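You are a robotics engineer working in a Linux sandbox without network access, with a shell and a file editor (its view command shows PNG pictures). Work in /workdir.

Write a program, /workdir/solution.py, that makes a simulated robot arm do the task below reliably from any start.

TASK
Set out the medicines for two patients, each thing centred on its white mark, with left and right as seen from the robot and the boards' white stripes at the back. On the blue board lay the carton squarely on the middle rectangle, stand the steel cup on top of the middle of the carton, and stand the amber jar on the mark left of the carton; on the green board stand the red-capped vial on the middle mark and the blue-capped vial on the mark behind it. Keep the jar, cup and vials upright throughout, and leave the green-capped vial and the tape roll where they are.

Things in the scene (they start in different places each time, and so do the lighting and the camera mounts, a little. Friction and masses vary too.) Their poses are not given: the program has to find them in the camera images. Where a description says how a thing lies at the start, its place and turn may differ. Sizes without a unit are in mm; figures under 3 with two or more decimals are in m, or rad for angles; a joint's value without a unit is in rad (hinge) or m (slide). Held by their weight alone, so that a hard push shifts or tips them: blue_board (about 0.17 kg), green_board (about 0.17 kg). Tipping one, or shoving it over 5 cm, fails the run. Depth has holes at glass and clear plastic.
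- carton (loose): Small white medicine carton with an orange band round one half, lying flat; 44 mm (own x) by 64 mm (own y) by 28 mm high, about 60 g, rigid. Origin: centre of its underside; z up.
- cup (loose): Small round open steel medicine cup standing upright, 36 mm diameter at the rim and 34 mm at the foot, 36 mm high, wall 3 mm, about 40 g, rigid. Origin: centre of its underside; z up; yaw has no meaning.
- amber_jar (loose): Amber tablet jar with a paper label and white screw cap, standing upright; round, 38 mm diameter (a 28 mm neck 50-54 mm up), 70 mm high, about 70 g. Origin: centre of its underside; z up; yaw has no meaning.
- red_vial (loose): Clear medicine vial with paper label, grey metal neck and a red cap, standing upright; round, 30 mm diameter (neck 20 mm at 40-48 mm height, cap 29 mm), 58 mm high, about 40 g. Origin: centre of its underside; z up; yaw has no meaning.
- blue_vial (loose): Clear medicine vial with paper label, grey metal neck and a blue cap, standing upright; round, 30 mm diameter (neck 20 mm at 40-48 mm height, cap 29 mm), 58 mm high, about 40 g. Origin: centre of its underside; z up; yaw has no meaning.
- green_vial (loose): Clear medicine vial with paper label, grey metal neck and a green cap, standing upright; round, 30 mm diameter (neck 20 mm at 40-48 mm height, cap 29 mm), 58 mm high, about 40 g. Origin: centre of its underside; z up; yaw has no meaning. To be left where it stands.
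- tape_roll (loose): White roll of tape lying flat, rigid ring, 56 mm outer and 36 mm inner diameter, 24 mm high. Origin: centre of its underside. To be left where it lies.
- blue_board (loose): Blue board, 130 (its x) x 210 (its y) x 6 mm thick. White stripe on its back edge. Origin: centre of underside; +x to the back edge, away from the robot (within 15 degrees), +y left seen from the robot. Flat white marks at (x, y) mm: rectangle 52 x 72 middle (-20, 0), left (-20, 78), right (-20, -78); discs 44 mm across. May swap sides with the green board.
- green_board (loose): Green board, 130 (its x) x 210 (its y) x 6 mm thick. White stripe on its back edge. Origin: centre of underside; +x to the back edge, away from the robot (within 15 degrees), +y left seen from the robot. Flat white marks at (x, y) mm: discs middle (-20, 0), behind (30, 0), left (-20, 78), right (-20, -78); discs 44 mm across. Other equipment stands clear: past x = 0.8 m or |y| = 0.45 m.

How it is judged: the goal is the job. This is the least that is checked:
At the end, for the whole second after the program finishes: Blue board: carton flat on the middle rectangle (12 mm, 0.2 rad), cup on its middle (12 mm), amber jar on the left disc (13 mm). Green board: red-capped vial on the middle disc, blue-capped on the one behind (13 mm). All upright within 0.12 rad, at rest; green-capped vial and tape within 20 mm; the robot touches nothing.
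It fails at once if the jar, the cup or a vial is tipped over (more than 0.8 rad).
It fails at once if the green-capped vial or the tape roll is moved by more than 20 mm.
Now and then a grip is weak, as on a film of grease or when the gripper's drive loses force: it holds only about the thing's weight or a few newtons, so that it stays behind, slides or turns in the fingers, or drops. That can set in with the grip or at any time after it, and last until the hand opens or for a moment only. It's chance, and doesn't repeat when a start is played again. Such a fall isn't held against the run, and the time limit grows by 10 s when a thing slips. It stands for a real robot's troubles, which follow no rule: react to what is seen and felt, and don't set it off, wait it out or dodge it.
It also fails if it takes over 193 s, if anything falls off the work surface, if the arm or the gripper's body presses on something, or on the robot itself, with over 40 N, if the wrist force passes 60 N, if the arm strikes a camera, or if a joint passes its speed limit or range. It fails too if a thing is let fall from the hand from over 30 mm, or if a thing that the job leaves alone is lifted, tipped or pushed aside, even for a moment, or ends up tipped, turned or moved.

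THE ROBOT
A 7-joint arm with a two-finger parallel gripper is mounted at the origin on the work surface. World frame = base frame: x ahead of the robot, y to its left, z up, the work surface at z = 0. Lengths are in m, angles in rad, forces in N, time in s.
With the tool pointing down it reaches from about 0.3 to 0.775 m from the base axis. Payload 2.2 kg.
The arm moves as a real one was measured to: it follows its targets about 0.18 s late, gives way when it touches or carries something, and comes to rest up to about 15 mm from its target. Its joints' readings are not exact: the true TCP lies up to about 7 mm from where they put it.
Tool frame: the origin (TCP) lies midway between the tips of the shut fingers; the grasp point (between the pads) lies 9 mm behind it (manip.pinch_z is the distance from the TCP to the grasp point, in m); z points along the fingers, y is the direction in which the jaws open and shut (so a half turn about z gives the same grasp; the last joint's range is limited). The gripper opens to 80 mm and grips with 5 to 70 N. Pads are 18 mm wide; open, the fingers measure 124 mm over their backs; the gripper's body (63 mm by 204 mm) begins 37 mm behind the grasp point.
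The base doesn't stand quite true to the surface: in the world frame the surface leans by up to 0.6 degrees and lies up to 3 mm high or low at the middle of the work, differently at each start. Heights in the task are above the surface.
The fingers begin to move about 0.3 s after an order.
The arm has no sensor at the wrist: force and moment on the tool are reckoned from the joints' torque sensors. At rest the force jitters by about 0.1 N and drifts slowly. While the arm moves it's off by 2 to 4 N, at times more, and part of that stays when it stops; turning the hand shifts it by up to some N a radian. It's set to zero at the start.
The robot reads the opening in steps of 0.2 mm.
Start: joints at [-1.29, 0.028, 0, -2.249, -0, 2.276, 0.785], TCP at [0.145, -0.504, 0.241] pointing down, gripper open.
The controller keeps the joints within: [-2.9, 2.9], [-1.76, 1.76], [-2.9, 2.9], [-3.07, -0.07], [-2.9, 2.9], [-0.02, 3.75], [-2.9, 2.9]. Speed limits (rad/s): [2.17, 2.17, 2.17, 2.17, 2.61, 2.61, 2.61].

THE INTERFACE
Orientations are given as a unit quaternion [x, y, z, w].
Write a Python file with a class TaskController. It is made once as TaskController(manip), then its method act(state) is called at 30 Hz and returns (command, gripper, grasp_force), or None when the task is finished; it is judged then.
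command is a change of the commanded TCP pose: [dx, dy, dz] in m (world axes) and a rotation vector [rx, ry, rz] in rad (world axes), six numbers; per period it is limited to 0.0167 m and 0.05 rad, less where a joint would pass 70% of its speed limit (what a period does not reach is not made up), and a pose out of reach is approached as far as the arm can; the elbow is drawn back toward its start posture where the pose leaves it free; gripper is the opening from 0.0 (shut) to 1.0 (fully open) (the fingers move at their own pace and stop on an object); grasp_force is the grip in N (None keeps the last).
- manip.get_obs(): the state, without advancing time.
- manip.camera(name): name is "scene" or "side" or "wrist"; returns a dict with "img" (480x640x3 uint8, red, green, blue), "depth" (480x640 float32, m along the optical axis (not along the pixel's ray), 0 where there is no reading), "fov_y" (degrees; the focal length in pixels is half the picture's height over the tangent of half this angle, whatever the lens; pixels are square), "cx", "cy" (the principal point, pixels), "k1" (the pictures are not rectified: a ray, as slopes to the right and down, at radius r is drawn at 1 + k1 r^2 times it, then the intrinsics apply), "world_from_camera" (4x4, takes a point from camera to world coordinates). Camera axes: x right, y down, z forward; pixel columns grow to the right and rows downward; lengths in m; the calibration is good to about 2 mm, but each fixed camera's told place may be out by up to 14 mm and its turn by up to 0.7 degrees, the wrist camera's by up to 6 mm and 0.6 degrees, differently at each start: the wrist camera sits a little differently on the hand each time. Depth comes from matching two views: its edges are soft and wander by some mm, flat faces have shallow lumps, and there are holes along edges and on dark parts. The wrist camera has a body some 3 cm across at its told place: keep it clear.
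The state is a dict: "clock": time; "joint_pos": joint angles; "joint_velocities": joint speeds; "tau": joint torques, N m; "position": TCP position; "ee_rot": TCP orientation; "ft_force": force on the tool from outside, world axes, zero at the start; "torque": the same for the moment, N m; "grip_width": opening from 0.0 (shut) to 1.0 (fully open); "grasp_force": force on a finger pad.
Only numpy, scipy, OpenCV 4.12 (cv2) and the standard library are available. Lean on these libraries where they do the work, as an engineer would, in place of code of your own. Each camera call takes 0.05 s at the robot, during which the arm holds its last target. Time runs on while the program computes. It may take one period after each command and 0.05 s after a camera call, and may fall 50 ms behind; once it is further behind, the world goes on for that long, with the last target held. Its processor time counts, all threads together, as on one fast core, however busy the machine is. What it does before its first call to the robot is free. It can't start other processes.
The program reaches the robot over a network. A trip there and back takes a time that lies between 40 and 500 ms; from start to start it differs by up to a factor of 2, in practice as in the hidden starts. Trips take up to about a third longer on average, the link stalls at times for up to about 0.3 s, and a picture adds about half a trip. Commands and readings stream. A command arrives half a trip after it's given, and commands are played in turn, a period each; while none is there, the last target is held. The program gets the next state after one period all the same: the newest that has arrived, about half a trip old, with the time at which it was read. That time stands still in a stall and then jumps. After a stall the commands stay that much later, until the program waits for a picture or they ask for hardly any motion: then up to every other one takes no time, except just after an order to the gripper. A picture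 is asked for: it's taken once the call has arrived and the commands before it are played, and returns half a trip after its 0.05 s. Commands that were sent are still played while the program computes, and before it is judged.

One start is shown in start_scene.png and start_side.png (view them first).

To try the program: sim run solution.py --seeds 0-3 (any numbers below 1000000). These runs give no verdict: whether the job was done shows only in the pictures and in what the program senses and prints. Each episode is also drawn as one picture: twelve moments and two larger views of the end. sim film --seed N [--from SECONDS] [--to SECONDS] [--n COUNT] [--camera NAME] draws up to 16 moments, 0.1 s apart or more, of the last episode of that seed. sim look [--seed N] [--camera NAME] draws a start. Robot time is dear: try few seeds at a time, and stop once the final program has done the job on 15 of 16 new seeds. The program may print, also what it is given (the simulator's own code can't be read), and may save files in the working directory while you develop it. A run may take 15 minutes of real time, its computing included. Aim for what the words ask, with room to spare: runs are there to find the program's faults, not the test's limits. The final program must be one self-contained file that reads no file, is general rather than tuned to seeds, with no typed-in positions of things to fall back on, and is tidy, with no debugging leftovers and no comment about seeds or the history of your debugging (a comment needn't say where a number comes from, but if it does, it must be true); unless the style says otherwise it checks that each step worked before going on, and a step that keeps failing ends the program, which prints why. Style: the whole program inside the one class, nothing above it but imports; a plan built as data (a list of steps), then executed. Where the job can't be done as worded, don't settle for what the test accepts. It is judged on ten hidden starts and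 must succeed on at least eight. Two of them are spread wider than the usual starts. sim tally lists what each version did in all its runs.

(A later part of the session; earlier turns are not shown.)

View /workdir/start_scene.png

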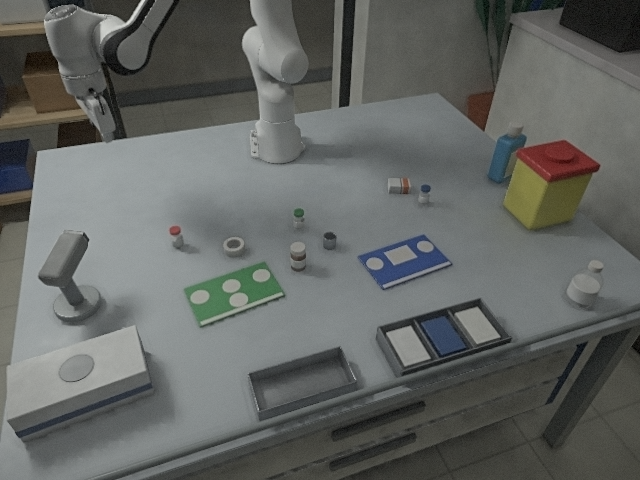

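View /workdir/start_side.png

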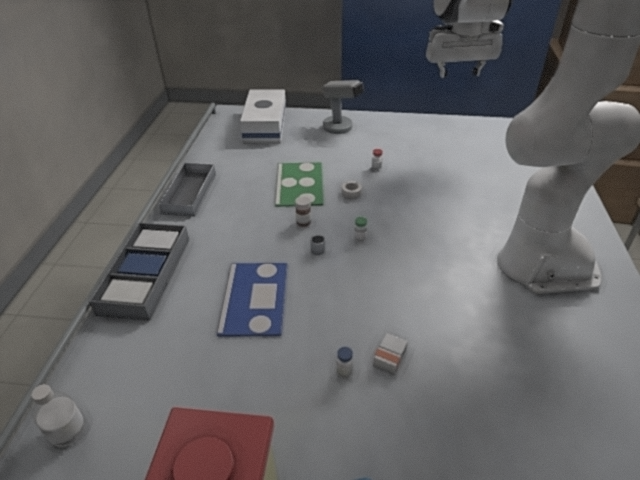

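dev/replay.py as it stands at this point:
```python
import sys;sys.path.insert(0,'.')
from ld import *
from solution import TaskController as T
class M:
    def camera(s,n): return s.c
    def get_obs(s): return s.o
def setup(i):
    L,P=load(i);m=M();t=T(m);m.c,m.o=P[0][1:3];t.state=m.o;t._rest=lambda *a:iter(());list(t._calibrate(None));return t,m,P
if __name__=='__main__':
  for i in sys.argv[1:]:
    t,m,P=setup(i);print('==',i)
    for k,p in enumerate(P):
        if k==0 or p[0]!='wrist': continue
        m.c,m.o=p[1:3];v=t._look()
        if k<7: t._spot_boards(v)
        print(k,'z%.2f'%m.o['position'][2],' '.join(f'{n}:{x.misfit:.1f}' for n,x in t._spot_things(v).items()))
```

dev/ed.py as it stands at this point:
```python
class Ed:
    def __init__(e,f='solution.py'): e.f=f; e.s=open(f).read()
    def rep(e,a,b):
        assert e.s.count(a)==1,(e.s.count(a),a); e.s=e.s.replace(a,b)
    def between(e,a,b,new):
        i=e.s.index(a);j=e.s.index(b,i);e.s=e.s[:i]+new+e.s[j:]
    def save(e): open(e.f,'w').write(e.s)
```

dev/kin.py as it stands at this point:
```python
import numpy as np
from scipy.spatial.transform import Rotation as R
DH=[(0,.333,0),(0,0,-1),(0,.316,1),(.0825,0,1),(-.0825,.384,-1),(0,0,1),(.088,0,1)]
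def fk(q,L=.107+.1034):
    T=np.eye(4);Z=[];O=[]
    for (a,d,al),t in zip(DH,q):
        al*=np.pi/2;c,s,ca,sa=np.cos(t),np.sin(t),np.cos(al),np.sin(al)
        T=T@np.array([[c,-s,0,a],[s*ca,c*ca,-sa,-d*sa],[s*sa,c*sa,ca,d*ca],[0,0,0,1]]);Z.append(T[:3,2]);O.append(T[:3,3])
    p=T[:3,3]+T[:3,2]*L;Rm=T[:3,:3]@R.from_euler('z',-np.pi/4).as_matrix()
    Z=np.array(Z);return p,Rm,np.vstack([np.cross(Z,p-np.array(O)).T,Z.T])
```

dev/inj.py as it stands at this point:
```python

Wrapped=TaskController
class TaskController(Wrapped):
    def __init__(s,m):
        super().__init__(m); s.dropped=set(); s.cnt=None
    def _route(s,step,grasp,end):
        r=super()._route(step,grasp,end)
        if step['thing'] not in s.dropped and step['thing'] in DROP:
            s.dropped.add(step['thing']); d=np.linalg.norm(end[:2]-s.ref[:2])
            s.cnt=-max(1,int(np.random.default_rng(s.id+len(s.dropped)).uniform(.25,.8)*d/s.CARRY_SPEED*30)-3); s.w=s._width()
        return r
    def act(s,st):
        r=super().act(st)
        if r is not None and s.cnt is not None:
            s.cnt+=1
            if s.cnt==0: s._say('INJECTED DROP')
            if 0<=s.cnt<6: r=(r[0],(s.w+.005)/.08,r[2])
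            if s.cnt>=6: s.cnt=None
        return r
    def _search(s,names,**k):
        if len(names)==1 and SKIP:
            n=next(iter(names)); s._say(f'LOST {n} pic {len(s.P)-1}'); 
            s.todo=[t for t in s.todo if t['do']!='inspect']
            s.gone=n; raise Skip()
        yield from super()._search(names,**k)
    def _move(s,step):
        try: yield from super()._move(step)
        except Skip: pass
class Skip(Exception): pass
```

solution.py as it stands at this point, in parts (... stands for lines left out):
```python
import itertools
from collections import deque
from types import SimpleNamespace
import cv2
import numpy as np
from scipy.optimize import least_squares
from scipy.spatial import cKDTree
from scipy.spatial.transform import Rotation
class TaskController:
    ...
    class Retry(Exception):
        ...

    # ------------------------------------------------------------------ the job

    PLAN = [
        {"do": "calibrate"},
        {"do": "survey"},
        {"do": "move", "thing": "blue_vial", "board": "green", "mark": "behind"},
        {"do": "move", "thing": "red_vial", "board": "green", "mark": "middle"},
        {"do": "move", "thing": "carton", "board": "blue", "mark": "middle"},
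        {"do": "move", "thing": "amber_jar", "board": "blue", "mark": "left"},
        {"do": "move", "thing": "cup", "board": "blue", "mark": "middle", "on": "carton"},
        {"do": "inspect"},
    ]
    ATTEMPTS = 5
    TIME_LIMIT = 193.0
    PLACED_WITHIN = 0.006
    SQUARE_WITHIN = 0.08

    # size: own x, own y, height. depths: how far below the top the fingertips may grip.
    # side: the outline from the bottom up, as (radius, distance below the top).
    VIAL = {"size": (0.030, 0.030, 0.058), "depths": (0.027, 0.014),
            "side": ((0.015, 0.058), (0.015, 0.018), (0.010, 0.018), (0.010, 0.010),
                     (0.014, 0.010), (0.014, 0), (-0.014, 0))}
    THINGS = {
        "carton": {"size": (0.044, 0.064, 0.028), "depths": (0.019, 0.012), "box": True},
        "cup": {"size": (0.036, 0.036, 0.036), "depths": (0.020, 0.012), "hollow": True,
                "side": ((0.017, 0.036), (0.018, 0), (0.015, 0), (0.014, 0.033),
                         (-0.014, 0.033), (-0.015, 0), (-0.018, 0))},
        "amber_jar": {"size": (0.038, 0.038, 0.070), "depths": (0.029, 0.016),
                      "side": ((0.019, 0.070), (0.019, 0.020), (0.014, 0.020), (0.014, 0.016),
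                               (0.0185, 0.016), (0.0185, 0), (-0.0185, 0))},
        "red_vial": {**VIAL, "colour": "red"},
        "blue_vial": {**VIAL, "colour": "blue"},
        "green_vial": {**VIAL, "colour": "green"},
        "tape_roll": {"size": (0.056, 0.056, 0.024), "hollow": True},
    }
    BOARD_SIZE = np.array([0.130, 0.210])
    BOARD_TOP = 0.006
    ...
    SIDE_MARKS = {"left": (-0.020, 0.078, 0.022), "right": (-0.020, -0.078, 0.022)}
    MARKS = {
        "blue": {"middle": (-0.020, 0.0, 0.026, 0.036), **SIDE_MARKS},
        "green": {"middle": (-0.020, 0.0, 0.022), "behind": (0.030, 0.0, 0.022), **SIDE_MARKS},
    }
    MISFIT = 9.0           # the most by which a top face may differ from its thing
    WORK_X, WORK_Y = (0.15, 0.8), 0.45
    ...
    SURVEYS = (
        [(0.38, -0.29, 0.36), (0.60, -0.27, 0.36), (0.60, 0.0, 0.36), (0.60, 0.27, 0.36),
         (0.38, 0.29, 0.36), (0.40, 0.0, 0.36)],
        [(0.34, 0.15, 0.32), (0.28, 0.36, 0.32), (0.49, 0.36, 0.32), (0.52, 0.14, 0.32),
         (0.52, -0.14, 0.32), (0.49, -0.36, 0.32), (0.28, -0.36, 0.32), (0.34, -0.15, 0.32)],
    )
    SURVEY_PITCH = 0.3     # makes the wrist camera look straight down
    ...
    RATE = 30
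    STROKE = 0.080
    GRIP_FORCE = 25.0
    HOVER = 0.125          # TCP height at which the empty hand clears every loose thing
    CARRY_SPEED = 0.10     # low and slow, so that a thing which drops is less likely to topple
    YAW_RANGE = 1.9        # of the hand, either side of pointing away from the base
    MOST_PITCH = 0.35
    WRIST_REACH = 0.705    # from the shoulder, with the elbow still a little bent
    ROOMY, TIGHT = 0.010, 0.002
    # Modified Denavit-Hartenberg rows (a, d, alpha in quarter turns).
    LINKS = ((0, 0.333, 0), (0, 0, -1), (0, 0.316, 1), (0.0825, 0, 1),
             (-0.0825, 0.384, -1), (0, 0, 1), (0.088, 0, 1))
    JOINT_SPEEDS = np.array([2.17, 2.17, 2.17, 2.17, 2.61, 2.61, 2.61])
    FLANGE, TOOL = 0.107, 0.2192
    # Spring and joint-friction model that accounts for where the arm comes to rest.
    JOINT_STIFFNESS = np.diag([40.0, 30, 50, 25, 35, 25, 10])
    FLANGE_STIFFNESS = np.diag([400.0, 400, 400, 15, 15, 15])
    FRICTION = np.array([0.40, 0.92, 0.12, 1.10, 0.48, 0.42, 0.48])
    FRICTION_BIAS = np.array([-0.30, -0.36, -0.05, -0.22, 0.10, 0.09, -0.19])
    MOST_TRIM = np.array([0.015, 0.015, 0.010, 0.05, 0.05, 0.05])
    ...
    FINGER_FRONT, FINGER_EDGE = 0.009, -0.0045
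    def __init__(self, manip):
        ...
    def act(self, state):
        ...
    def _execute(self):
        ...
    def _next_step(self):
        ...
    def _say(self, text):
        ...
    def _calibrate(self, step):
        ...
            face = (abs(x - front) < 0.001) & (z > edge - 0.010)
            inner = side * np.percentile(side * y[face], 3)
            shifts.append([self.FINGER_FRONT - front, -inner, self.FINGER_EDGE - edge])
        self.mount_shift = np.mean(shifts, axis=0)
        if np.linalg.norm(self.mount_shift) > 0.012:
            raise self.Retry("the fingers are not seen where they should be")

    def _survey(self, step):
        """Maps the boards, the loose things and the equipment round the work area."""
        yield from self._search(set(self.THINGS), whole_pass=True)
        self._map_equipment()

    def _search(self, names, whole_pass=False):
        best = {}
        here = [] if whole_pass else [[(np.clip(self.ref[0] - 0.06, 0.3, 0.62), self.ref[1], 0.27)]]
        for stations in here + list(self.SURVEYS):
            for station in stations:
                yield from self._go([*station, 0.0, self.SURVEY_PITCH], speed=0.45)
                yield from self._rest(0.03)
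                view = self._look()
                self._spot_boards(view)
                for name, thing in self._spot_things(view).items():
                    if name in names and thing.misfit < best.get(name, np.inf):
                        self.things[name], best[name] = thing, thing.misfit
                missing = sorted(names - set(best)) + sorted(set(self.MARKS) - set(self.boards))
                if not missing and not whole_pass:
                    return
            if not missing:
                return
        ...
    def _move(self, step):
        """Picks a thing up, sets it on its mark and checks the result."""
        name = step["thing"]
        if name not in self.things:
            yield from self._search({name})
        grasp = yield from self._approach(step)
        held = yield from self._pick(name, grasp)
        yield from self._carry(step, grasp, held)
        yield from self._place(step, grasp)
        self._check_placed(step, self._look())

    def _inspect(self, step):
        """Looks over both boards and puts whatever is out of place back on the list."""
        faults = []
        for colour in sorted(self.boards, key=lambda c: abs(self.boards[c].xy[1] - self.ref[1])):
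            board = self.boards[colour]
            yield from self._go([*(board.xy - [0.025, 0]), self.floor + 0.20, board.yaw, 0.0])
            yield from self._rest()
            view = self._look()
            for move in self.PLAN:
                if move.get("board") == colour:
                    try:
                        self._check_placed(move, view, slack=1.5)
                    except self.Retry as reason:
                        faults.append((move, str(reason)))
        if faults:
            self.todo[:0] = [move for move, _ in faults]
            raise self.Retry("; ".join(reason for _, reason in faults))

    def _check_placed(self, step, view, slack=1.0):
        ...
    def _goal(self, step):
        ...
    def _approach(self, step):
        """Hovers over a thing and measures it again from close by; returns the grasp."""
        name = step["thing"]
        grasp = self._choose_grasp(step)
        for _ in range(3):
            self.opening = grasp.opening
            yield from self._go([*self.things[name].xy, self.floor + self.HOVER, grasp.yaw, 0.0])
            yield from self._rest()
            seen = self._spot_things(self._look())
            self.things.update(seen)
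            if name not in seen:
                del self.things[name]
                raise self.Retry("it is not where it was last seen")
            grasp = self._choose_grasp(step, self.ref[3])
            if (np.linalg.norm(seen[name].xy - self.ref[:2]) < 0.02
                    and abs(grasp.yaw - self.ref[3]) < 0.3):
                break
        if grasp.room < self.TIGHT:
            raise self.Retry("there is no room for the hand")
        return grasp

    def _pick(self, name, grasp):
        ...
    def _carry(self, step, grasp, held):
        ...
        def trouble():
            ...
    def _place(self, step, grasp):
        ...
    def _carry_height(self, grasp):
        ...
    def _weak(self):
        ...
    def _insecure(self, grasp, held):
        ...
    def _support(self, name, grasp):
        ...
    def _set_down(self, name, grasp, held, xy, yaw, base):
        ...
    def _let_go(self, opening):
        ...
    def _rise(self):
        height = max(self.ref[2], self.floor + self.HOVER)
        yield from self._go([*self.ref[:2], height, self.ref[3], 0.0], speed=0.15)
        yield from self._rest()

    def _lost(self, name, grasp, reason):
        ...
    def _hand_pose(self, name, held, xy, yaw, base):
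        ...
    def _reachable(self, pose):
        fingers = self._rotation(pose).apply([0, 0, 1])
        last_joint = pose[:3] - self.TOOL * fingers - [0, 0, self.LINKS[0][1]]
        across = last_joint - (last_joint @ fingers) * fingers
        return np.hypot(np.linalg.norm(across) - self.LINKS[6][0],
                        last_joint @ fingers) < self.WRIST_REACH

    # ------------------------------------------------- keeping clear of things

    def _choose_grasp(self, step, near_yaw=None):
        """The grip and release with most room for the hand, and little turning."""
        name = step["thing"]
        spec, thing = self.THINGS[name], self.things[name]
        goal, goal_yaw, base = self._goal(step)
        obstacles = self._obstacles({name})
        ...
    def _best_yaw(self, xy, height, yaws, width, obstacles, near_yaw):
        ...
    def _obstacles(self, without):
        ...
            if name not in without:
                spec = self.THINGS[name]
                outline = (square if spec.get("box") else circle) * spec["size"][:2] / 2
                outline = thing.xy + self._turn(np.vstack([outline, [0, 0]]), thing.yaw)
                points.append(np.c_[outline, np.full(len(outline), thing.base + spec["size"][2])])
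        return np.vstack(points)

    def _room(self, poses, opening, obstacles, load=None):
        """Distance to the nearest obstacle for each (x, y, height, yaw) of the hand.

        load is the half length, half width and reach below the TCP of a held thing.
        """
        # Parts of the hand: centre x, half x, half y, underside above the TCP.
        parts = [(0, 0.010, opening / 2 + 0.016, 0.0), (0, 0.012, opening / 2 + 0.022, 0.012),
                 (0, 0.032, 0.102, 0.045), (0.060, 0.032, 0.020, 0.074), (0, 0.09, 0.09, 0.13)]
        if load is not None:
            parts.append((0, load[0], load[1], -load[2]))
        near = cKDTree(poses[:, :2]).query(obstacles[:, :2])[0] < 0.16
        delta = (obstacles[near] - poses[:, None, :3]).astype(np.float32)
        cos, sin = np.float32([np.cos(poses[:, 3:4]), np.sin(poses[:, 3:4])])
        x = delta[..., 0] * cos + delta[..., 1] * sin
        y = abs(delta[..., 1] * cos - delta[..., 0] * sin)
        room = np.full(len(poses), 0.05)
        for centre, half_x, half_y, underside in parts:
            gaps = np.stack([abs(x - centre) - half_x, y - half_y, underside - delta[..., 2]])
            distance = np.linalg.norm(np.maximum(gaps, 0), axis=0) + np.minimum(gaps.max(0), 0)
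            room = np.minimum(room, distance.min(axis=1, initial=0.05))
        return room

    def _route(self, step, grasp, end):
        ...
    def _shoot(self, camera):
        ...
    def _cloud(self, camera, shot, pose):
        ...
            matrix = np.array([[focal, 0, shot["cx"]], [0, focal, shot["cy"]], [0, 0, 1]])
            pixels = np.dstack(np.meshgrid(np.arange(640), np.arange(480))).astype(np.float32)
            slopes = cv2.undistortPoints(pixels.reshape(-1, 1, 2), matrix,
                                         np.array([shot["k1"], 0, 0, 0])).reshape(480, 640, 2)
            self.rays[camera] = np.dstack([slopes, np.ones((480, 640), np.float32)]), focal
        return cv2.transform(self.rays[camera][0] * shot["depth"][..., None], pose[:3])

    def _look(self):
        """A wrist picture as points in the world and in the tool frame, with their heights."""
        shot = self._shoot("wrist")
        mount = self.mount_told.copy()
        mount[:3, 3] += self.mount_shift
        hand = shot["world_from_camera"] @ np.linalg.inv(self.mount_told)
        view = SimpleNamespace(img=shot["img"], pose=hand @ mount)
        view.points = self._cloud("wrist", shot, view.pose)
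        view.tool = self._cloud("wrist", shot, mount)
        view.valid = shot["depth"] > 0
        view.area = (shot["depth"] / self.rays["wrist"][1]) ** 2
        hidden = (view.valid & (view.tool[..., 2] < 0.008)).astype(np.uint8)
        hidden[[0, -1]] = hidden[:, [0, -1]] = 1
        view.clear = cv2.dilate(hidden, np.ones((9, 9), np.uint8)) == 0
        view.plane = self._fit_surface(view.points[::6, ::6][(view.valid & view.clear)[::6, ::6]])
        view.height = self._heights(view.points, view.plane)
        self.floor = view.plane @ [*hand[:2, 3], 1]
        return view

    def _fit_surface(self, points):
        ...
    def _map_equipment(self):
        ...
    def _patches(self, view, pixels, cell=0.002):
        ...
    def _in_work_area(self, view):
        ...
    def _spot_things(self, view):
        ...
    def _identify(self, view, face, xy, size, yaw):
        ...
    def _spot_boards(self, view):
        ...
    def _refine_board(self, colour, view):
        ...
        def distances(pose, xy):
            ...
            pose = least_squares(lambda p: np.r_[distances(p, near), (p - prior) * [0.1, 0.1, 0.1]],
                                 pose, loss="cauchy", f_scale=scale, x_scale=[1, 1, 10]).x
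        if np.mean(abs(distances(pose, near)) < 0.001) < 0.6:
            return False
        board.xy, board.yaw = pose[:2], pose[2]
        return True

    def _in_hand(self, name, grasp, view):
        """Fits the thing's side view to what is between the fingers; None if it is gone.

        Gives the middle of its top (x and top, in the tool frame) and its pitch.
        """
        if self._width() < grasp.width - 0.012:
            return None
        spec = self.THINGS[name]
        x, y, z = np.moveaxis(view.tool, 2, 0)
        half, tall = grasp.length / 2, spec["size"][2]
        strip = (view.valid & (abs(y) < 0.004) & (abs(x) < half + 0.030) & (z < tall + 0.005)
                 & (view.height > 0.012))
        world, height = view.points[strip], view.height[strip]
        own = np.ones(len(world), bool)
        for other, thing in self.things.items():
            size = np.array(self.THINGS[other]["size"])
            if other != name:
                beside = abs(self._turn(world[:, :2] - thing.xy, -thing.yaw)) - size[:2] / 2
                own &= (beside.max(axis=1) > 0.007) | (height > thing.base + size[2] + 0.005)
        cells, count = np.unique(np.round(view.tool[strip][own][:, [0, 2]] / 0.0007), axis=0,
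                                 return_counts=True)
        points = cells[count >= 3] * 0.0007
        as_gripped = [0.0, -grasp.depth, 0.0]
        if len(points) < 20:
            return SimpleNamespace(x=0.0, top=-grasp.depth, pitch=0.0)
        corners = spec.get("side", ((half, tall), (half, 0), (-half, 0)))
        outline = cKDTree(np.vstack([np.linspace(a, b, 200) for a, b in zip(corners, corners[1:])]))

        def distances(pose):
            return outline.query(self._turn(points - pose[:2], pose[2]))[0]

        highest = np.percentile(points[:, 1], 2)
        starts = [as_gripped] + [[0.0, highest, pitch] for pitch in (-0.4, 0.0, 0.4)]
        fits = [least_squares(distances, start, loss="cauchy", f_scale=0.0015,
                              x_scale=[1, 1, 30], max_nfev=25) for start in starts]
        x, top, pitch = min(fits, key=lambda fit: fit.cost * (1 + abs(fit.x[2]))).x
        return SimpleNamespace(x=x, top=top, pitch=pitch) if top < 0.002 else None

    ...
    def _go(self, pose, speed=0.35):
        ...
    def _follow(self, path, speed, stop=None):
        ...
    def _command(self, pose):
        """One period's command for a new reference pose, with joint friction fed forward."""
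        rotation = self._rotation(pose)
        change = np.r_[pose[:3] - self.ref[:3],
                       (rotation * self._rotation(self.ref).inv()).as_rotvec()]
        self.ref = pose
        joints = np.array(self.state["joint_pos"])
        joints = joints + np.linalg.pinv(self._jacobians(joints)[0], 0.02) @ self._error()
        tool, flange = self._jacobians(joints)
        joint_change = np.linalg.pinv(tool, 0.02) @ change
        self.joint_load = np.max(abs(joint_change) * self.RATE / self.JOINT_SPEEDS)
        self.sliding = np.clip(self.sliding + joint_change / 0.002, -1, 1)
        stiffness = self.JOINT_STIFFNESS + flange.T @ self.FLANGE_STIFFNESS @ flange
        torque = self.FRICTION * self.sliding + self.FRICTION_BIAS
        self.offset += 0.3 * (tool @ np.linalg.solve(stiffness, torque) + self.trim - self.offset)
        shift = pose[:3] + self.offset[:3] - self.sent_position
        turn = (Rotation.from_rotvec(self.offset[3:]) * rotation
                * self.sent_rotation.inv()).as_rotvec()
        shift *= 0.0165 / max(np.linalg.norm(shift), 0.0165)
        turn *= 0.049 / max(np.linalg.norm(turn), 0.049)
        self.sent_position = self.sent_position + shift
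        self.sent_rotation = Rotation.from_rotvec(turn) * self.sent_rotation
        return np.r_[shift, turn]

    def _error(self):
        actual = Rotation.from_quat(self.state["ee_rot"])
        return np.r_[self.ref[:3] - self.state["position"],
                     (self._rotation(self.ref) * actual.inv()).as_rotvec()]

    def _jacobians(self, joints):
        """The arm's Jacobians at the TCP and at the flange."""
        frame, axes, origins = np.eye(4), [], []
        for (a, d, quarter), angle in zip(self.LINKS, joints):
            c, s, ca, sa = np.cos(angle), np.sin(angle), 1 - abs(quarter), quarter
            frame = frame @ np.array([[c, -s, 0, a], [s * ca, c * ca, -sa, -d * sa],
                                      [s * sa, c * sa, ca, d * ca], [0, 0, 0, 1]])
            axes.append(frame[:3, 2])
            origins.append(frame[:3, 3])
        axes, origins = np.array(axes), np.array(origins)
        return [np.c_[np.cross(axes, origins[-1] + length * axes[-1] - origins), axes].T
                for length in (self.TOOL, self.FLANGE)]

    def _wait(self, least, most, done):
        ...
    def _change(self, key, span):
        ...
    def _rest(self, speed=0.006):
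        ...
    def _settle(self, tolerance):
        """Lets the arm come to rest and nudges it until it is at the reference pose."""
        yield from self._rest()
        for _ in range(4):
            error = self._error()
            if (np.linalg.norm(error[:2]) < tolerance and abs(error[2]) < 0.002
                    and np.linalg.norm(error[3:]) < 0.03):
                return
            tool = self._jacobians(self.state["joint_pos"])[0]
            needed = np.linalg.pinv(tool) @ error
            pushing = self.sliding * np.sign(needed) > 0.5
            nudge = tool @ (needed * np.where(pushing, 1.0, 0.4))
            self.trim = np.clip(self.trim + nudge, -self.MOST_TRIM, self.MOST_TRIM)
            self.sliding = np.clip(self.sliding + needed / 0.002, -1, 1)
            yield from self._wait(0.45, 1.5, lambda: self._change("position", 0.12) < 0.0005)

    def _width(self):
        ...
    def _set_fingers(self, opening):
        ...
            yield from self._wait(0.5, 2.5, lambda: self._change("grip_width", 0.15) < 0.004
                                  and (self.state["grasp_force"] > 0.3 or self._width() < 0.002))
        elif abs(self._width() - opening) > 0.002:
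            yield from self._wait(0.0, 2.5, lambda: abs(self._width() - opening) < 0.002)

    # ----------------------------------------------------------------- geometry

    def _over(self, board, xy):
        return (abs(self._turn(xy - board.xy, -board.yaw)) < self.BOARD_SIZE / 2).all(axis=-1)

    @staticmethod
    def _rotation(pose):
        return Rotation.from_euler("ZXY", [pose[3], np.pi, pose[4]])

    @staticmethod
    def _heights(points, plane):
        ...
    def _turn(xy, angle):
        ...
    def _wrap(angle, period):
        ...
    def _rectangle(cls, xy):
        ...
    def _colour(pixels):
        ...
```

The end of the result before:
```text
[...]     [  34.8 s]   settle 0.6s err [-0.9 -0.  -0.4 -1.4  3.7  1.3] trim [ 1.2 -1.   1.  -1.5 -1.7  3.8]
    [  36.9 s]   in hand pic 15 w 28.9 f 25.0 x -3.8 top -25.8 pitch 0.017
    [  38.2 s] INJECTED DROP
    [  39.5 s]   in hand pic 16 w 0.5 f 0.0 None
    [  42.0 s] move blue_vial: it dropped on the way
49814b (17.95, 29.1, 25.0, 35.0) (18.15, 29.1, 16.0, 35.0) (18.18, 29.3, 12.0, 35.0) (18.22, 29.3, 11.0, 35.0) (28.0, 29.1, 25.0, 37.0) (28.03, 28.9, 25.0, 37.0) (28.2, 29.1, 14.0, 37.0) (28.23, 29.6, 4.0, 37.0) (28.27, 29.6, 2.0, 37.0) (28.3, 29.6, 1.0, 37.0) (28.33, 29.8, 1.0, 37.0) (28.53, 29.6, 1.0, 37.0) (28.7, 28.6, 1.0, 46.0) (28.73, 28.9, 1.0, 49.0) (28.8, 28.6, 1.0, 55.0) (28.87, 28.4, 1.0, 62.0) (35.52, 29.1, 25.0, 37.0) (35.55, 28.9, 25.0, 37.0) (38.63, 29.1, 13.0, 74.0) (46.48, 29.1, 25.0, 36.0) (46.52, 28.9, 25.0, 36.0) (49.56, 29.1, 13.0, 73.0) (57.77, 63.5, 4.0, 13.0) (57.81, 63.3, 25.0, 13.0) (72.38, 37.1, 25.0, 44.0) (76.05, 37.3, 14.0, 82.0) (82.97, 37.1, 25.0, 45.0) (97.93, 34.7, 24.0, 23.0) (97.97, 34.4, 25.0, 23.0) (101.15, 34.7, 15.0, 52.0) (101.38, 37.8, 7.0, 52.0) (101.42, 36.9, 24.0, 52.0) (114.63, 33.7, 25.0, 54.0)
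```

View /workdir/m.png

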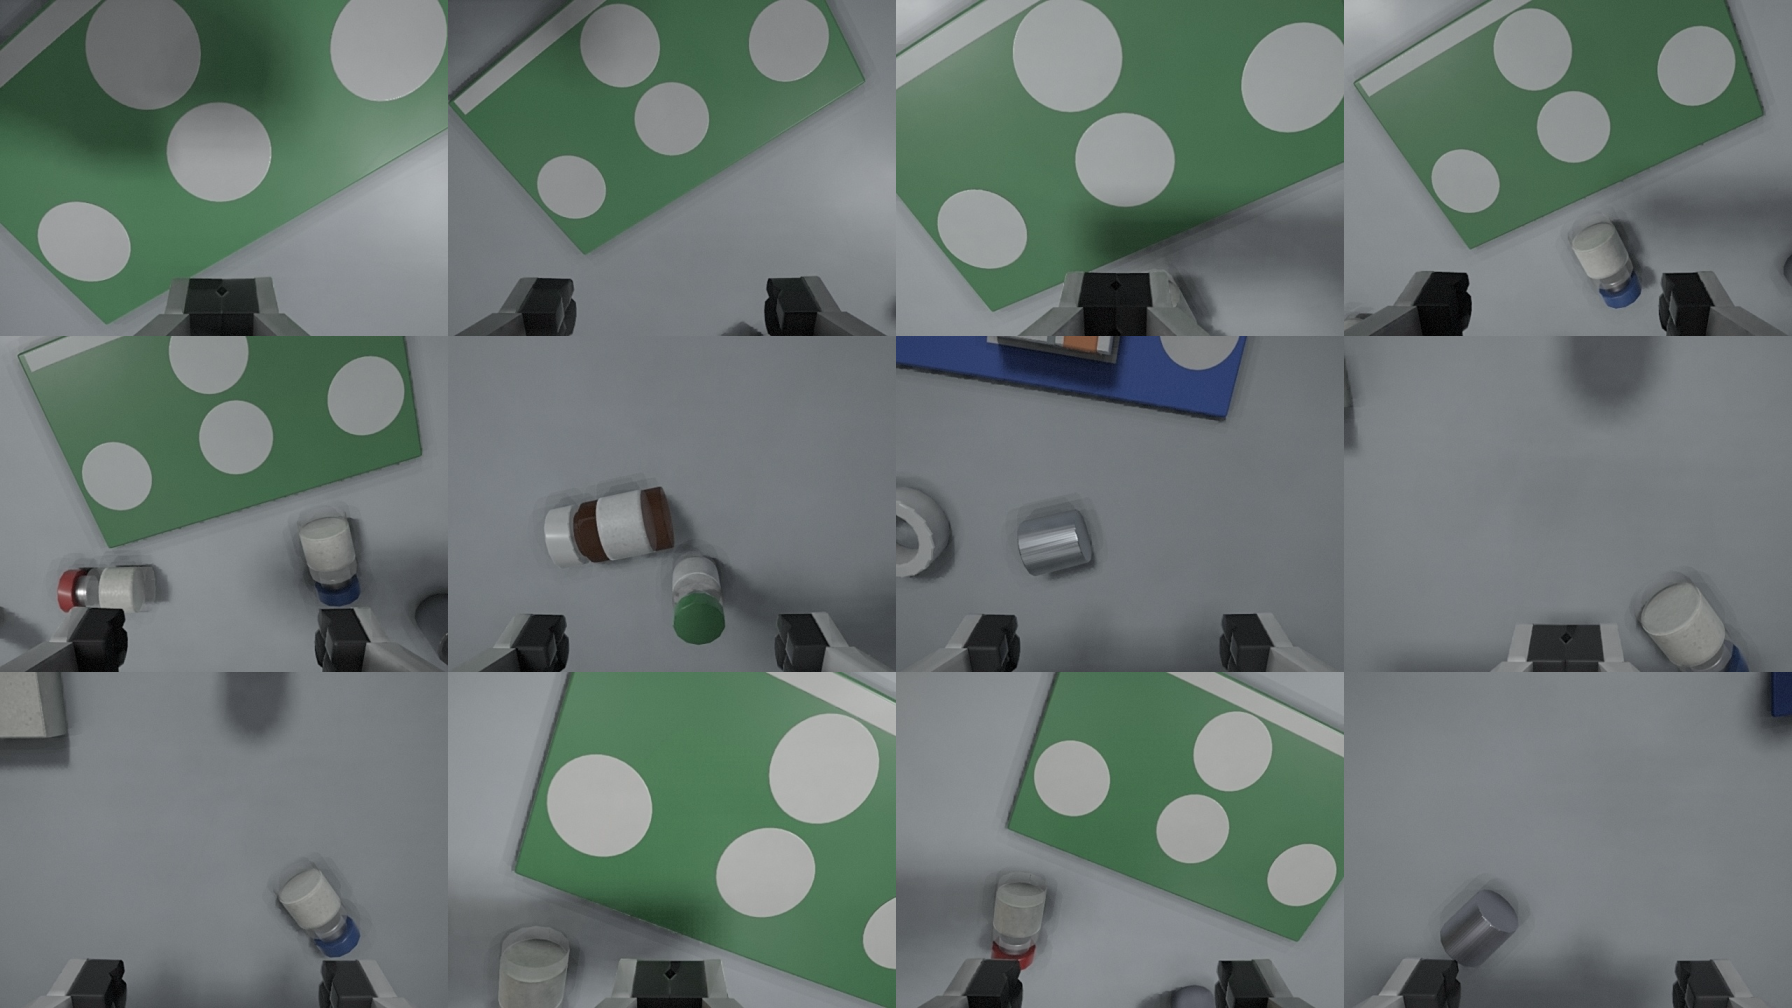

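```bash
cd /workdir; cat > dev/ih2.py <<'E'
from replay import *
ims=[]
for i,k in (('54314',22),('44772',18),('54314',26),('44772',10)):
    t,m,P=setup(i)
    m.c,m.o=P[k][1:3];v=t._look();p=v.tool[v.valid&(abs(v.tool[...,1])<.004)]*1e3
    im=np.full((600,450,3),255,np.uint8)
    for g in range(-40,100,10):
        cv2.line(im,(0,220+g*6),(450,220+g*6),(200,200,200) if g else (0,0,255));cv2.line(im,(150+g*6,0),(150+g*6,700),(200,200,200) if g else (0,0,255))
    for q in p: cv2.circle(im,(int(150+q[0]*6),int(220+q[2]*6)),0,(0,0,0))
    ims.append(im)
r2=[]
for i,k in (('27206b',33),('27206b',37),('49814b',21),('81579b',32)):
    t,m,P=setup(i)
    m.c,m.o=P[k][1:3];v=t._look();k=v.valid&(v.height>.008)&(v.tool[...,2]>.01);p=v.points[k];h=v.height[k];c=np.median(p,0)
    im=np.full((450,450,3),255,np.uint8);col=cv2.applyColorMap(np.clip(h/.045*255,0,255).astype(np.uint8)[:,None],cv2.COLORMAP_TURBO)[:,0]
    for j in np.argsort(h): cv2.circle(im,(int(225-(p[j,1]-c[1])*3500),int(225-(p[j,0]-c[0])*3500)),0,col[j].tolist())
    r2.append(im)
cv2.imwrite('m.png',np.vstack([np.hstack(ims),np.hstack(r2)]))
E
python3 dev/ih2.py
```

View /workdir/m.png

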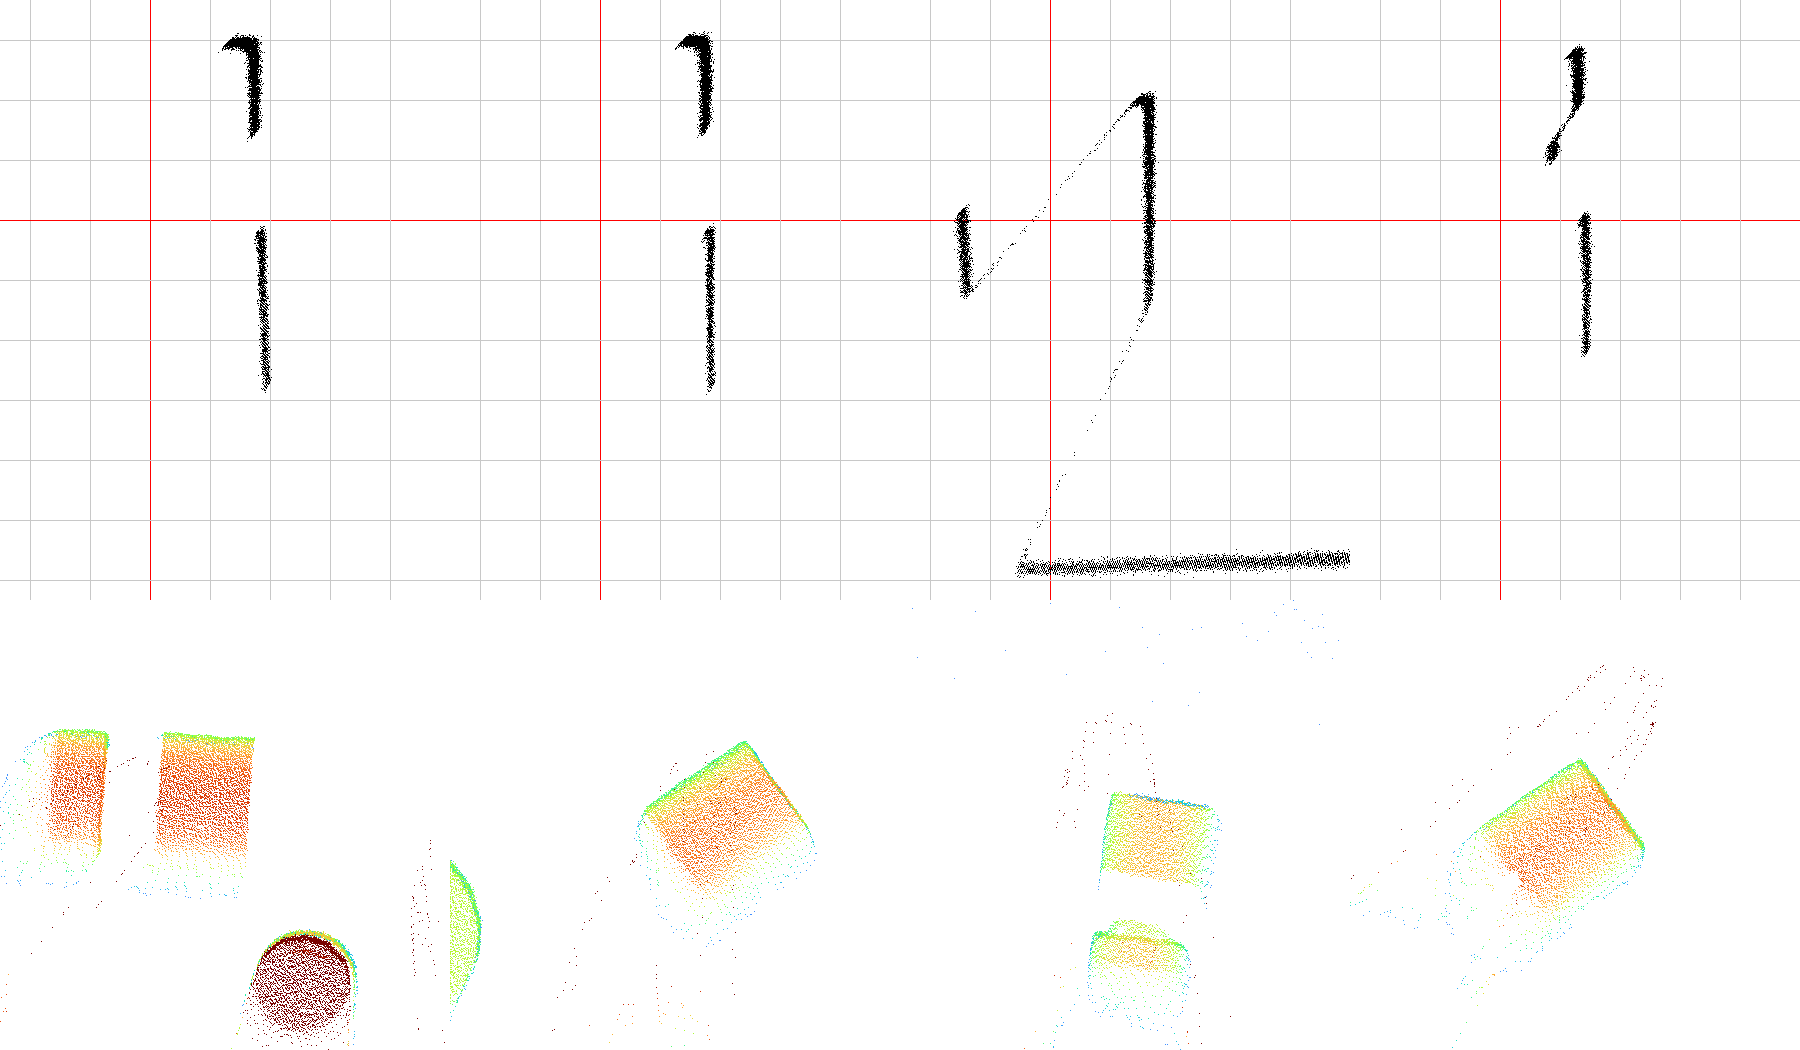

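```bash
cd /workdir; python3 - <<'E'
import sys;sys.path.insert(0,'dev')
from ed import Ed
e=Ed()
e.between("    # side: the outline",'        "red_vial"','''    # side: the opaque parts' outline, as lines of (radius, distance below the top).
    VIAL = {"size": (0.030, 0.030, 0.058), "depths": (0.027, 0.014),
            "side": (((-0.014, 0), (0.014, 0), (0.014, 0.010), (0.010, 0.010), (0.010, 0.018)),
                     ((0.015, 0.027), (0.015, 0.050)))}
    THINGS = {
        "carton": {"size": (0.044, 0.064, 0.028), "depths": (0.019, 0.012), "box": True},
        "cup": {"size": (0.036, 0.036, 0.036), "depths": (0.020, 0.012), "hollow": True,
                "side": (((0, 0.036), (0.017, 0.036), (0.018, 0), (0.015, 0), (0.014, 0.033),
                          (-0.014, 0.033), (-0.015, 0), (-0.018, 0)),)},
        "amber_jar": {"size": (0.038, 0.038, 0.070), "depths": (0.029, 0.016),
                      "side": (((-0.0185, 0), (0.0185, 0), (0.0185, 0.016)),
                               ((0.019, 0.031), (0.019, 0.058)))},
''')
e.rep('''        corners = spec.get("side", ((half, tall), (half, 0), (-half, 0)))
        outline = cKDTree(np.vstack([np.linspace(a, b, 200) for a, b in zip(corners, corners[1:])]))
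''','''        outline = self._outline(spec.get("side", [((half, tall), (half, 0), (-half, 0))]))
''')
e.between("        world, height = view.points[strip]","        points = cells[count",'''        own = ~self._on_others(name, view.points[strip], view.height[strip], 0.007)
        cells, count = np.unique(np.round(view.tool[strip][own][:, [0, 2]] / 0.0007), axis=0,
                                 return_counts=True)
''')
e.rep('''    def _in_hand(self''','''    def _on_others(self, name, points, heights, margin):
        """Which of the points belong to known things other than the one named."""
        taken = np.zeros(len(points), bool)
        for other, thing in self.things.items():
            if other != name:
                size = np.array(self.THINGS[other]["size"])
                local = abs(self._turn(points[:, :2] - thing.xy, -thing.yaw))
                beside = ((local - size[:2] / 2).max(axis=1) if "box" in self.THINGS[other]
                          else np.linalg.norm(local, axis=1) - size[0] / 2)
                taken |= (beside < margin) & (heights < thing.base + size[2] + 0.005)
        return taken

    def _strays(self, name, view):
        """Points (x, y, height) on whatever lies low in the work area and is not accounted for."""
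        pixels = np.flatnonzero(self._in_work_area(view) & (view.height > 0.012)
                                & (view.height < 0.05))
        points = np.c_[view.points.reshape(-1, 3)[:, :2], view.height.ravel()]
        pixels = pixels[~self._on_others(name, points[pixels], points[pixels, 2], 0.008)]
        if len(self.equipment):
            pixels = pixels[cKDTree(self.equipment[:, :2]).query(points[pixels, :2])[0] > 0.035]
        patches = [patch for patch in self._patches(view, pixels)
                   if points[patch, 0].mean() < self.WORK_X[1]]
        if not patches:
            return None
        middle = points[max(patches, key=len), :2].mean(axis=0)
        points = points[np.concatenate(patches)]
        return points[np.linalg.norm(points[:, :2] - middle, axis=1) < 0.06]

    def _fit_lying(self, name, points, view):
        """Fits a round thing on its side: its middle (x, y, height) and its top's heading."""
        spec = self.THINGS[name]
        radius, tall = spec["size"][0] / 2, spec["size"][2]
        outline = self._outline(spec["side"])
        some = points[::len(points) // 300 + 1]

        def side_view(pose, points):
            along, across = self._turn(points[:, :2] - pose[:2], -pose[3]).T
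            return np.c_[np.hypot(across, points[:, 2] - pose[2]), tall / 2 - along]

        start = [*points[:, :2].mean(axis=0), np.percentile(points[:, 2], 95) - radius]
        fit = min((least_squares(lambda pose: outline.query(side_view(pose, some))[0],
                                 [*start, heading], loss="soft_l1", f_scale=0.001,
                                 x_scale=[1, 1, 1, 30], max_nfev=30)
                   for heading in np.arange(8) * np.pi / 4), key=lambda fit: fit.cost)
        if np.mean(fit.fun < 0.002) < 0.75 or abs(fit.x[2] - radius) > 0.010:
            return None
        pose = fit.x
        if spec.get("hollow"):
            # Both ends have one outline; the end facing the camera is closed if it shows a face.
            if (view.pose[:2, 3] - pose[:2]) @ self._turn([1, 0], pose[3]) > 0:
                pose[3] += np.pi
            out, below = side_view(pose, points).T
            if np.mean((out < 0.6 * radius) & (abs(below - tall) < 0.004)) < 0.03:
                pose[3] += np.pi
        return SimpleNamespace(middle=pose[:3], heading=pose[3])

    def _in_hand(self''')
e.between("    def _survey","    def _move",'''    def _survey(self, step):
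        """Maps the boards, the loose things and the equipment round the work area."""
        for stations in self.SURVEYS:
            for station in stations:
                view = yield from self._look_from([*station, 0.0, self.SURVEY_PITCH])
                self._spot_boards(view)
                for name, thing in self._spot_things(view).items():
                    if name not in self.things or thing.misfit < self.things[name].misfit:
                        self.things[name] = thing
            missing = ([name for name in self.THINGS if name not in self.things]
                       + [colour + " board" for colour in self.MARKS if colour not in self.boards])
            if not missing:
                self._map_equipment()
                return
        raise self.Retry("cannot find " + ", ".join(missing))

''')
e.rep("yield from self._search({name})","yield from self._find(name)")
e.rep('''            yield from self._go([*(board.xy - [0.025, 0]), self.floor + 0.20, board.yaw, 0.0])
            yield from self._rest()
            view = self._look()
''','''            view = yield from self._look_from([*(board.xy - [0.025, 0]), 0.20, board.yaw, 0.0])
''')
e.rep('''            yield from self._go([*self.things[name].xy, self.floor + self.HOVER, grasp.yaw, 0.0])
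            yield from self._rest()
            seen = self._spot_things(self._look())
''','''            view = yield from self._look_from([*self.things[name].xy, self.HOVER, grasp.yaw, 0.0])
            seen = self._spot_things(view)
''')
e.rep('''    def _look(self):''','''    def _look_from(self, pose):
        """Takes the empty hand to a pose, given with its height, for a wrist picture."""
        yield from self._go(np.add(pose, [0, 0, self.floor, 0, 0]))
        yield from self._rest(0.02)
        return self._look()

    def _look(self):''')
e.rep('''    # ------------------------------------------------- keeping clear of things
''','''    # ---------------------------------------------------- recovering from a fall

    def _find(self, name):
        """Looks for a lost thing, nearby first, and stands it up if it has toppled."""
        self.opening = self.STROKE
        here = np.array([np.clip(self.ref[0] - 0.06, 0.36, 0.62), self.ref[1], 0.28])
        for station in [here] + sorted(self.SURVEYS[0], key=lambda s: np.linalg.norm(s - here)):
            view = yield from self._look_from([*station, 0.0, self.SURVEY_PITCH])
            self.things.update(self._spot_things(view))
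            strays, lying = self._strays(name, view), None
            # Two close looks, the second along the thing's axis.
            for _ in range(2):
                if name in self.things or strays is None:
                    break
                xy = strays[:, :2].mean(axis=0)
                xy *= np.clip(np.linalg.norm(xy), 0.30, 0.76) / np.linalg.norm(xy)
                yaw = np.arctan2(xy[1], xy[0])
                if lying is not None:
                    yaw += self._wrap(lying.heading - yaw, np.pi)
                view = yield from self._look_from([*xy, self.HOVER + 0.015, yaw, 0.0])
                self.things.update(self._spot_things(view))
                strays, lying = self._strays(name, view), None
                if strays is not None and "side" in self.THINGS[name]:
                    lying = self._fit_lying(name, strays, view)
            if name in self.things:
                return
            if lying is not None:
                self._say(f"{name} has toppled; standing it up")
                yield from self._stand_up(name, lying)
                return
        raise self.Retry("cannot find it in a pose from which it can be picked up")

    def _stand_up(self, name, lying):
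        """Grips a lying thing with the hand leaning one way and sets it down leaning the other."""
        width = self.THINGS[name]["size"][0]
        opening = width + 0.024
        pick, put, spot = self._plan_stand_up(name, lying, opening)
        self.opening = opening
        yield from self._go(self._over_pose(pick), speed=0.2)
        yield from self._set_fingers(opening)
        yield from self._go(pick + [0, 0, 0.04, 0, 0], speed=0.10)
        yield from self._settle(0.003)
        yield from self._go(pick, speed=0.06)
        yield from self._settle(0.003)
        yield from self._set_fingers(0.0)
        if self._weak() or abs(self._width() - width) > 0.005:
            yield from self._let_go(opening)
            raise self.Retry("no firm grip on it where it lies")
        yield from self._go(self._over_pose(pick), speed=0.12)
        yield from self._go(self._over_pose(put), speed=0.2)
        if self._width() < width - 0.012:
            yield from self._rise()
            raise self.Retry("it dropped while being stood up")
        yield from self._go(put + [0, 0, 0.012, 0, 0], speed=0.10)
        yield from self._settle(0.004)
        yield from self._go(put - [0, 0, 0.004, 0, 0], speed=0.03)
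        yield from self._rest()
        self.things[name] = SimpleNamespace(xy=spot, yaw=0.0, base=0.0, misfit=self.MISFIT)
        yield from self._let_go(opening)

    def _plan_stand_up(self, name, lying, opening):
        """A feasible pair of tilted hand poses, a quarter turn apart, and the free spot used."""
        radius, tall = self.THINGS[name]["size"][0] / 2, self.THINGS[name]["size"][2]
        hold = tall - min(0.028, 0.4 * tall)
        pinch = lying.middle + np.r_[self._turn([hold - tall / 2, 0], lying.heading), 0.002]
        obstacles = self._obstacles({name})
        spots = np.array([self._turn([r, 0], a) for r in (0.42, 0.47, 0.52)
                          for a in np.arange(-0.8, 0.81, 0.1)])
        free = cKDTree(obstacles[:, :2]).query(spots)[0] > radius + 0.03
        for board in self.boards.values():
            free &= ~self._over(board, spots, radius + 0.012)
        spots = sorted(spots[free], key=lambda spot: np.linalg.norm(spot - pinch[:2]))[:12]

        def pose_at(point, yaw, pitch):
            outward = np.arctan2(point[1], point[0])
            pose = np.r_[point + [0, 0, self.floor],
                         outward + 0.785 + self._wrap(yaw - outward - 0.785, 2 * np.pi), pitch]
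            pose[:3] += self._rotation(pose).apply([0, 0, self.manip.pinch_z])
            return pose

        for lean, side in itertools.product(np.radians([35, 45, 28]), (-1, 1)):
            pick = pose_at(pinch, lying.heading + np.pi * (side > 0), side * lean)
            joints = self._try_out(self.state["joint_pos"], self.ref, pick, opening, obstacles)
            if joints is None:
                continue
            for spot, swing in itertools.product(spots, (0, 0.5, -0.5, 1.0, -1.0, 1.5, -1.5)):
                yaw = np.arctan2(spot[1], spot[0]) + np.pi * (side < 0) + swing
                put = pose_at(np.r_[spot, hold], yaw, side * (lean - np.pi / 2))
                if self._try_out(joints, pick, put, opening, obstacles) is not None:
                    return pick, put, spot
        raise self.Retry("it lies where the hand cannot stand it up")

    def _over_pose(self, pose):
        return np.r_[pose[:2], self.floor + self.HOVER + 0.02, pose[3:]]

    def _try_out(self, joints, start, end, opening, obstacles):
        """The joints after a move up, across and down to a tilted pose; None if it is unsafe."""
        height, pitch = end[2] - self.floor, end[4]
        lowest = min(height + underside * np.cos(pitch) + centre * np.sin(pitch)
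                     - half_x * abs(np.sin(pitch)) for centre, half_x, _, underside in self.HAND)
        room = self._room(np.array([[*end[:2], height, end[3]]]), opening, obstacles, pitch=pitch)
        if lowest < 0.012 or room[0] < 0.006 or not self._reachable(end):
            return None
        corners = [start, self._over_pose(start), self._over_pose(end), end]
        joints = np.array(joints)
        for first, last, count in zip(corners, corners[1:], (4, 16, 4)):
            for pose in np.repeat(np.linspace(first, last, count + 1)[1:], 2, axis=0):
                frames = self._frames(joints)
                tool = Rotation.from_matrix(frames[-1, :3, :3]) * Rotation.from_euler("z", -np.pi / 4)
                error = np.r_[pose[:3] - frames[-1, :3, 3] - self.TOOL * frames[-1, :3, 2],
                              (self._rotation(pose) * tool.inv()).as_rotvec()]
                joints = joints + np.linalg.pinv(self._jacobians(frames)[0], 0.02) @ error
                wrist = frames[4, :3, 3] - [0, 0, self.floor]
                if (np.any(joints < self.JOINT_RANGE[0] + 0.12)
                        or np.any(joints > self.JOINT_RANGE[1] - 0.12) or abs(joints[2]) > 0.9
                        or wrist[2] < 0.11 or np.linalg.norm(wrist[:2]) < 0.24
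                        or np.linalg.norm(obstacles - wrist, axis=1).min() < 0.09):
                    return None
        return joints if np.linalg.norm(error) < 0.02 else None

    # ------------------------------------------------- keeping clear of things
''')
e.rep('''        yield from self._go([*self.ref[:2], height, self.ref[3], 0.0], speed=0.15)
''','''        yield from self._go([*self.ref[:2], height, *self.ref[3:]], speed=0.15)
        if abs(self.ref[4]) > 0.1:
            yield from self._go([*self.ref[:4], 0.0], speed=0.2)
''')
e.rep("    def _room(self, poses, opening, obstacles, load=None):","    def _room(self, poses, opening, obstacles, load=None, pitch=0.0):")
e.between("        # Parts of the hand: centre","        if load is not",'''        parts = [(0, 0.010, opening / 2 + 0.016, 0.0), (0, 0.012, opening / 2 + 0.022, 0.012),
                 *self.HAND]
''')
e.rep("query(obstacles[:, :2])[0] < 0.16","query(obstacles[:, :2])[0] < 0.16 + 0.2 * abs(pitch)")
e.rep('''        x = delta[..., 0] * cos + delta[..., 1] * sin
''','''        ahead = delta[..., 0] * cos + delta[..., 1] * sin
        x, up = np.moveaxis(self._turn(np.dstack([ahead, delta[..., 2]]), -pitch), 2, 0)
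''')
e.rep("underside - delta[..., 2]])","underside - up])")
e.rep("    # Modified Denavit",'''    # Gripper body, camera and wrist: centre x, half x, half y, and distance behind the TCP.
    HAND = ((0, 0.032, 0.102, 0.045), (0.060, 0.032, 0.020, 0.074), (0, 0.08, 0.09, 0.13))
    # Modified Denavit''')
e.rep("    JOINT_SPEEDS =",'''    JOINT_RANGE = np.array([[-2.9, -1.76, -2.9, -3.07, -2.9, -0.02, -2.9],
                            [2.9, 1.76, 2.9, -0.07, 2.9, 3.75, 2.9]])
    JOINT_SPEEDS =''')
e.between("    def _jacobians","        return [np.c_",'''    def _frames(self, joints):
        """The seven joints' frames."""
        frames = [np.eye(4)]
        for (a, d, quarter), angle in zip(self.LINKS, joints):
            c, s, ca, sa = np.cos(angle), np.sin(angle), 1 - abs(quarter), quarter
            frames.append(frames[-1] @ np.array([[c, -s, 0, a], [s * ca, c * ca, -sa, -d * sa],
                                                 [s * sa, c * sa, ca, d * ca], [0, 0, 0, 1]]))
        return np.array(frames[1:])

    def _jacobians(self, frames):
        """The arm's Jacobians at the TCP and at the flange."""
        axes, origins = frames[:, :3, 2], frames[:, :3, 3]
''')
e.rep('''        joints = joints + np.linalg.pinv(self._jacobians(joints)[0], 0.02) @ self._error()
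        tool, flange = self._jacobians(joints)
''','''        joints += np.linalg.pinv(self._jacobians(self._frames(joints))[0], 0.02) @ self._error()
        tool, flange = self._jacobians(self._frames(joints))
''')
e.rep('self._jacobians(self.state["joint_pos"])[0]','self._jacobians(self._frames(self.state["joint_pos"]))[0]')
e.rep('''    def _over(self, board, xy):
        return (abs(self._turn(xy - board.xy, -board.yaw)) < self.BOARD_SIZE / 2).all(axis=-1)
''','''    def _over(self, board, xy, margin=0.0):
        local = abs(self._turn(xy - board.xy, -board.yaw))
        return (local < self.BOARD_SIZE / 2 + margin).all(axis=-1)

    @staticmethod
    def _outline(lines):
        return cKDTree(np.vstack([np.linspace(a, b, 200) for line in lines
                                  for a, b in zip(line, line[1:])]))
''')
e.save()
e=Ed('dev/inj.py'); e.between("    def _search","class Skip",'''    def _plan_stand_up(s,n,l,o):
        s._say(f'lying pic {len(s.P)-1} {l}')
        r=super()._plan_stand_up(n,l,o); s._say(f'plan {r}'); return r
'''); e.save()
E
cat > dev/ly.py <<'E'
from replay import *
import time
from types import SimpleNamespace as NS
for i,k,n in (('27206b',33,'amber_jar'),('27206b',37,'cup'),('49814b',17,'blue_vial'),('81579b',32,'cup'),('81579b',12,'blue_vial'),('27206a',18,'red_vial'),('49814a',35,'cup'),('78352a',37,'cup'),('27206a',27,'cup')):
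    t,m,P=setup(i)
    for j in range(1,7):
        m.c,m.o=P[j][1:3];v=t._look();t._spot_boards(v);t.things.update(t._spot_things(v))
    del t.things[n]
    m.c,m.o=P[k][1:3];v=t._look();t.things.update(t._spot_things(v));t0=time.process_time();s=t._strays(n,v);l=t._fit_lying(n,s,v)
    print(i,k,n,l,'cam yaw',np.arctan2(-v.pose[1,1],-v.pose[0,1]).round(2),len(s),round(time.process_time()-t0,2))
# planner coverage
m.pinch_z=.0088
from kin import fk
t,m,P=setup('54314');m.pinch_z=.0088
for j in range(1,7):
    m.c,m.o=P[j][1:3];v=t._look();t._spot_boards(v);t.things.update(t._spot_things(v))
for n in ('blue_vial','red_vial','cup','amber_jar'): t.things.pop(n)
L,_=load('54314'); st=[l for l in L if abs(l[0]['clock']-15.4)<.03][0]; t.state=st[0];t.ref=st[1]
for n in ('red_vial','amber_jar','cup'):
  for xy in ((.36,-.2),(.45,-.2),(.55,-.2),(.64,-.15),(.72,-.15)):
    o=[]
    for h in np.arange(12)*np.pi/6:
        t0=time.process_time()
        try: p,q,s=t._plan_stand_up(n,NS(middle=np.r_[xy,t.THINGS[n]['size'][0]/2],heading=h),.056);o.append('%+3.0f'%np.degrees(p[4]))
        except t.Retry: o.append(' --')
        o[-1]+='(%.1f)'%(time.process_time()-t0)
    print(n,xy,*o)
E
python3 dev/ly.py
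```

```text
27206b 33 amber_jar namespace(middle=array([ 0.47 , -0.138,  0.019]), heading=np.float64(1.52082898980534)) cam yaw -0.28 9030 0.32
27206b 37 cup namespace(middle=array([0.497, 0.239, 0.017]), heading=np.float64(2.2010589292030245)) cam yaw 0.35 6894 0.42
49814b 17 blue_vial namespace(middle=array([ 0.538, -0.262,  0.015]), heading=np.float64(2.957511828497349)) cam yaw -0.63 4516 0.31
81579b 32 cup namespace(middle=array([0.501, 0.023, 0.017]), heading=np.float64(2.190587010096645)) cam yaw -0.17 6909 0.36
81579b 12 blue_vial namespace(middle=array([ 0.27 , -0.161,  0.015]), heading=np.float64(3.3974652383019515)) cam yaw -0.38 5205 0.35
27206a 18 red_vial namespace(middle=array([ 0.57 , -0.12 ,  0.015]), heading=np.float64(-1.30813575963795)) cam yaw -0.17 5938 0.43
49814a 35 cup namespace(middle=array([ 0.53 , -0.05 ,  0.017]), heading=np.float64(4.301032509091001)) cam yaw -0.18 2712 0.37
78352a 37 cup namespace(middle=array([0.558, 0.207, 0.017]), heading=np.float64(2.2840138553832405)) cam yaw 0.36 7102 0.39
27206a 27 cup namespace(middle=array([0.573, 0.142, 0.014]), heading=np.float64(3.320681683541906)) cam yaw 0.35 7246 0.36
Traceback (most recent call last):
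  File "/workdir/dev/ly.py", line 18, in <module>
    L,_=load('54314'); st=[l for l in L if abs(l[0]['clock']-15.4)<.03][0]; t.state=st[0];t.ref=st[1]
                          ~~~~~~~~~~~~~~~~~~~~~~~~~~~~~~~~~~~~~~~~~~~~~^^^
IndexError: list index out of range
```

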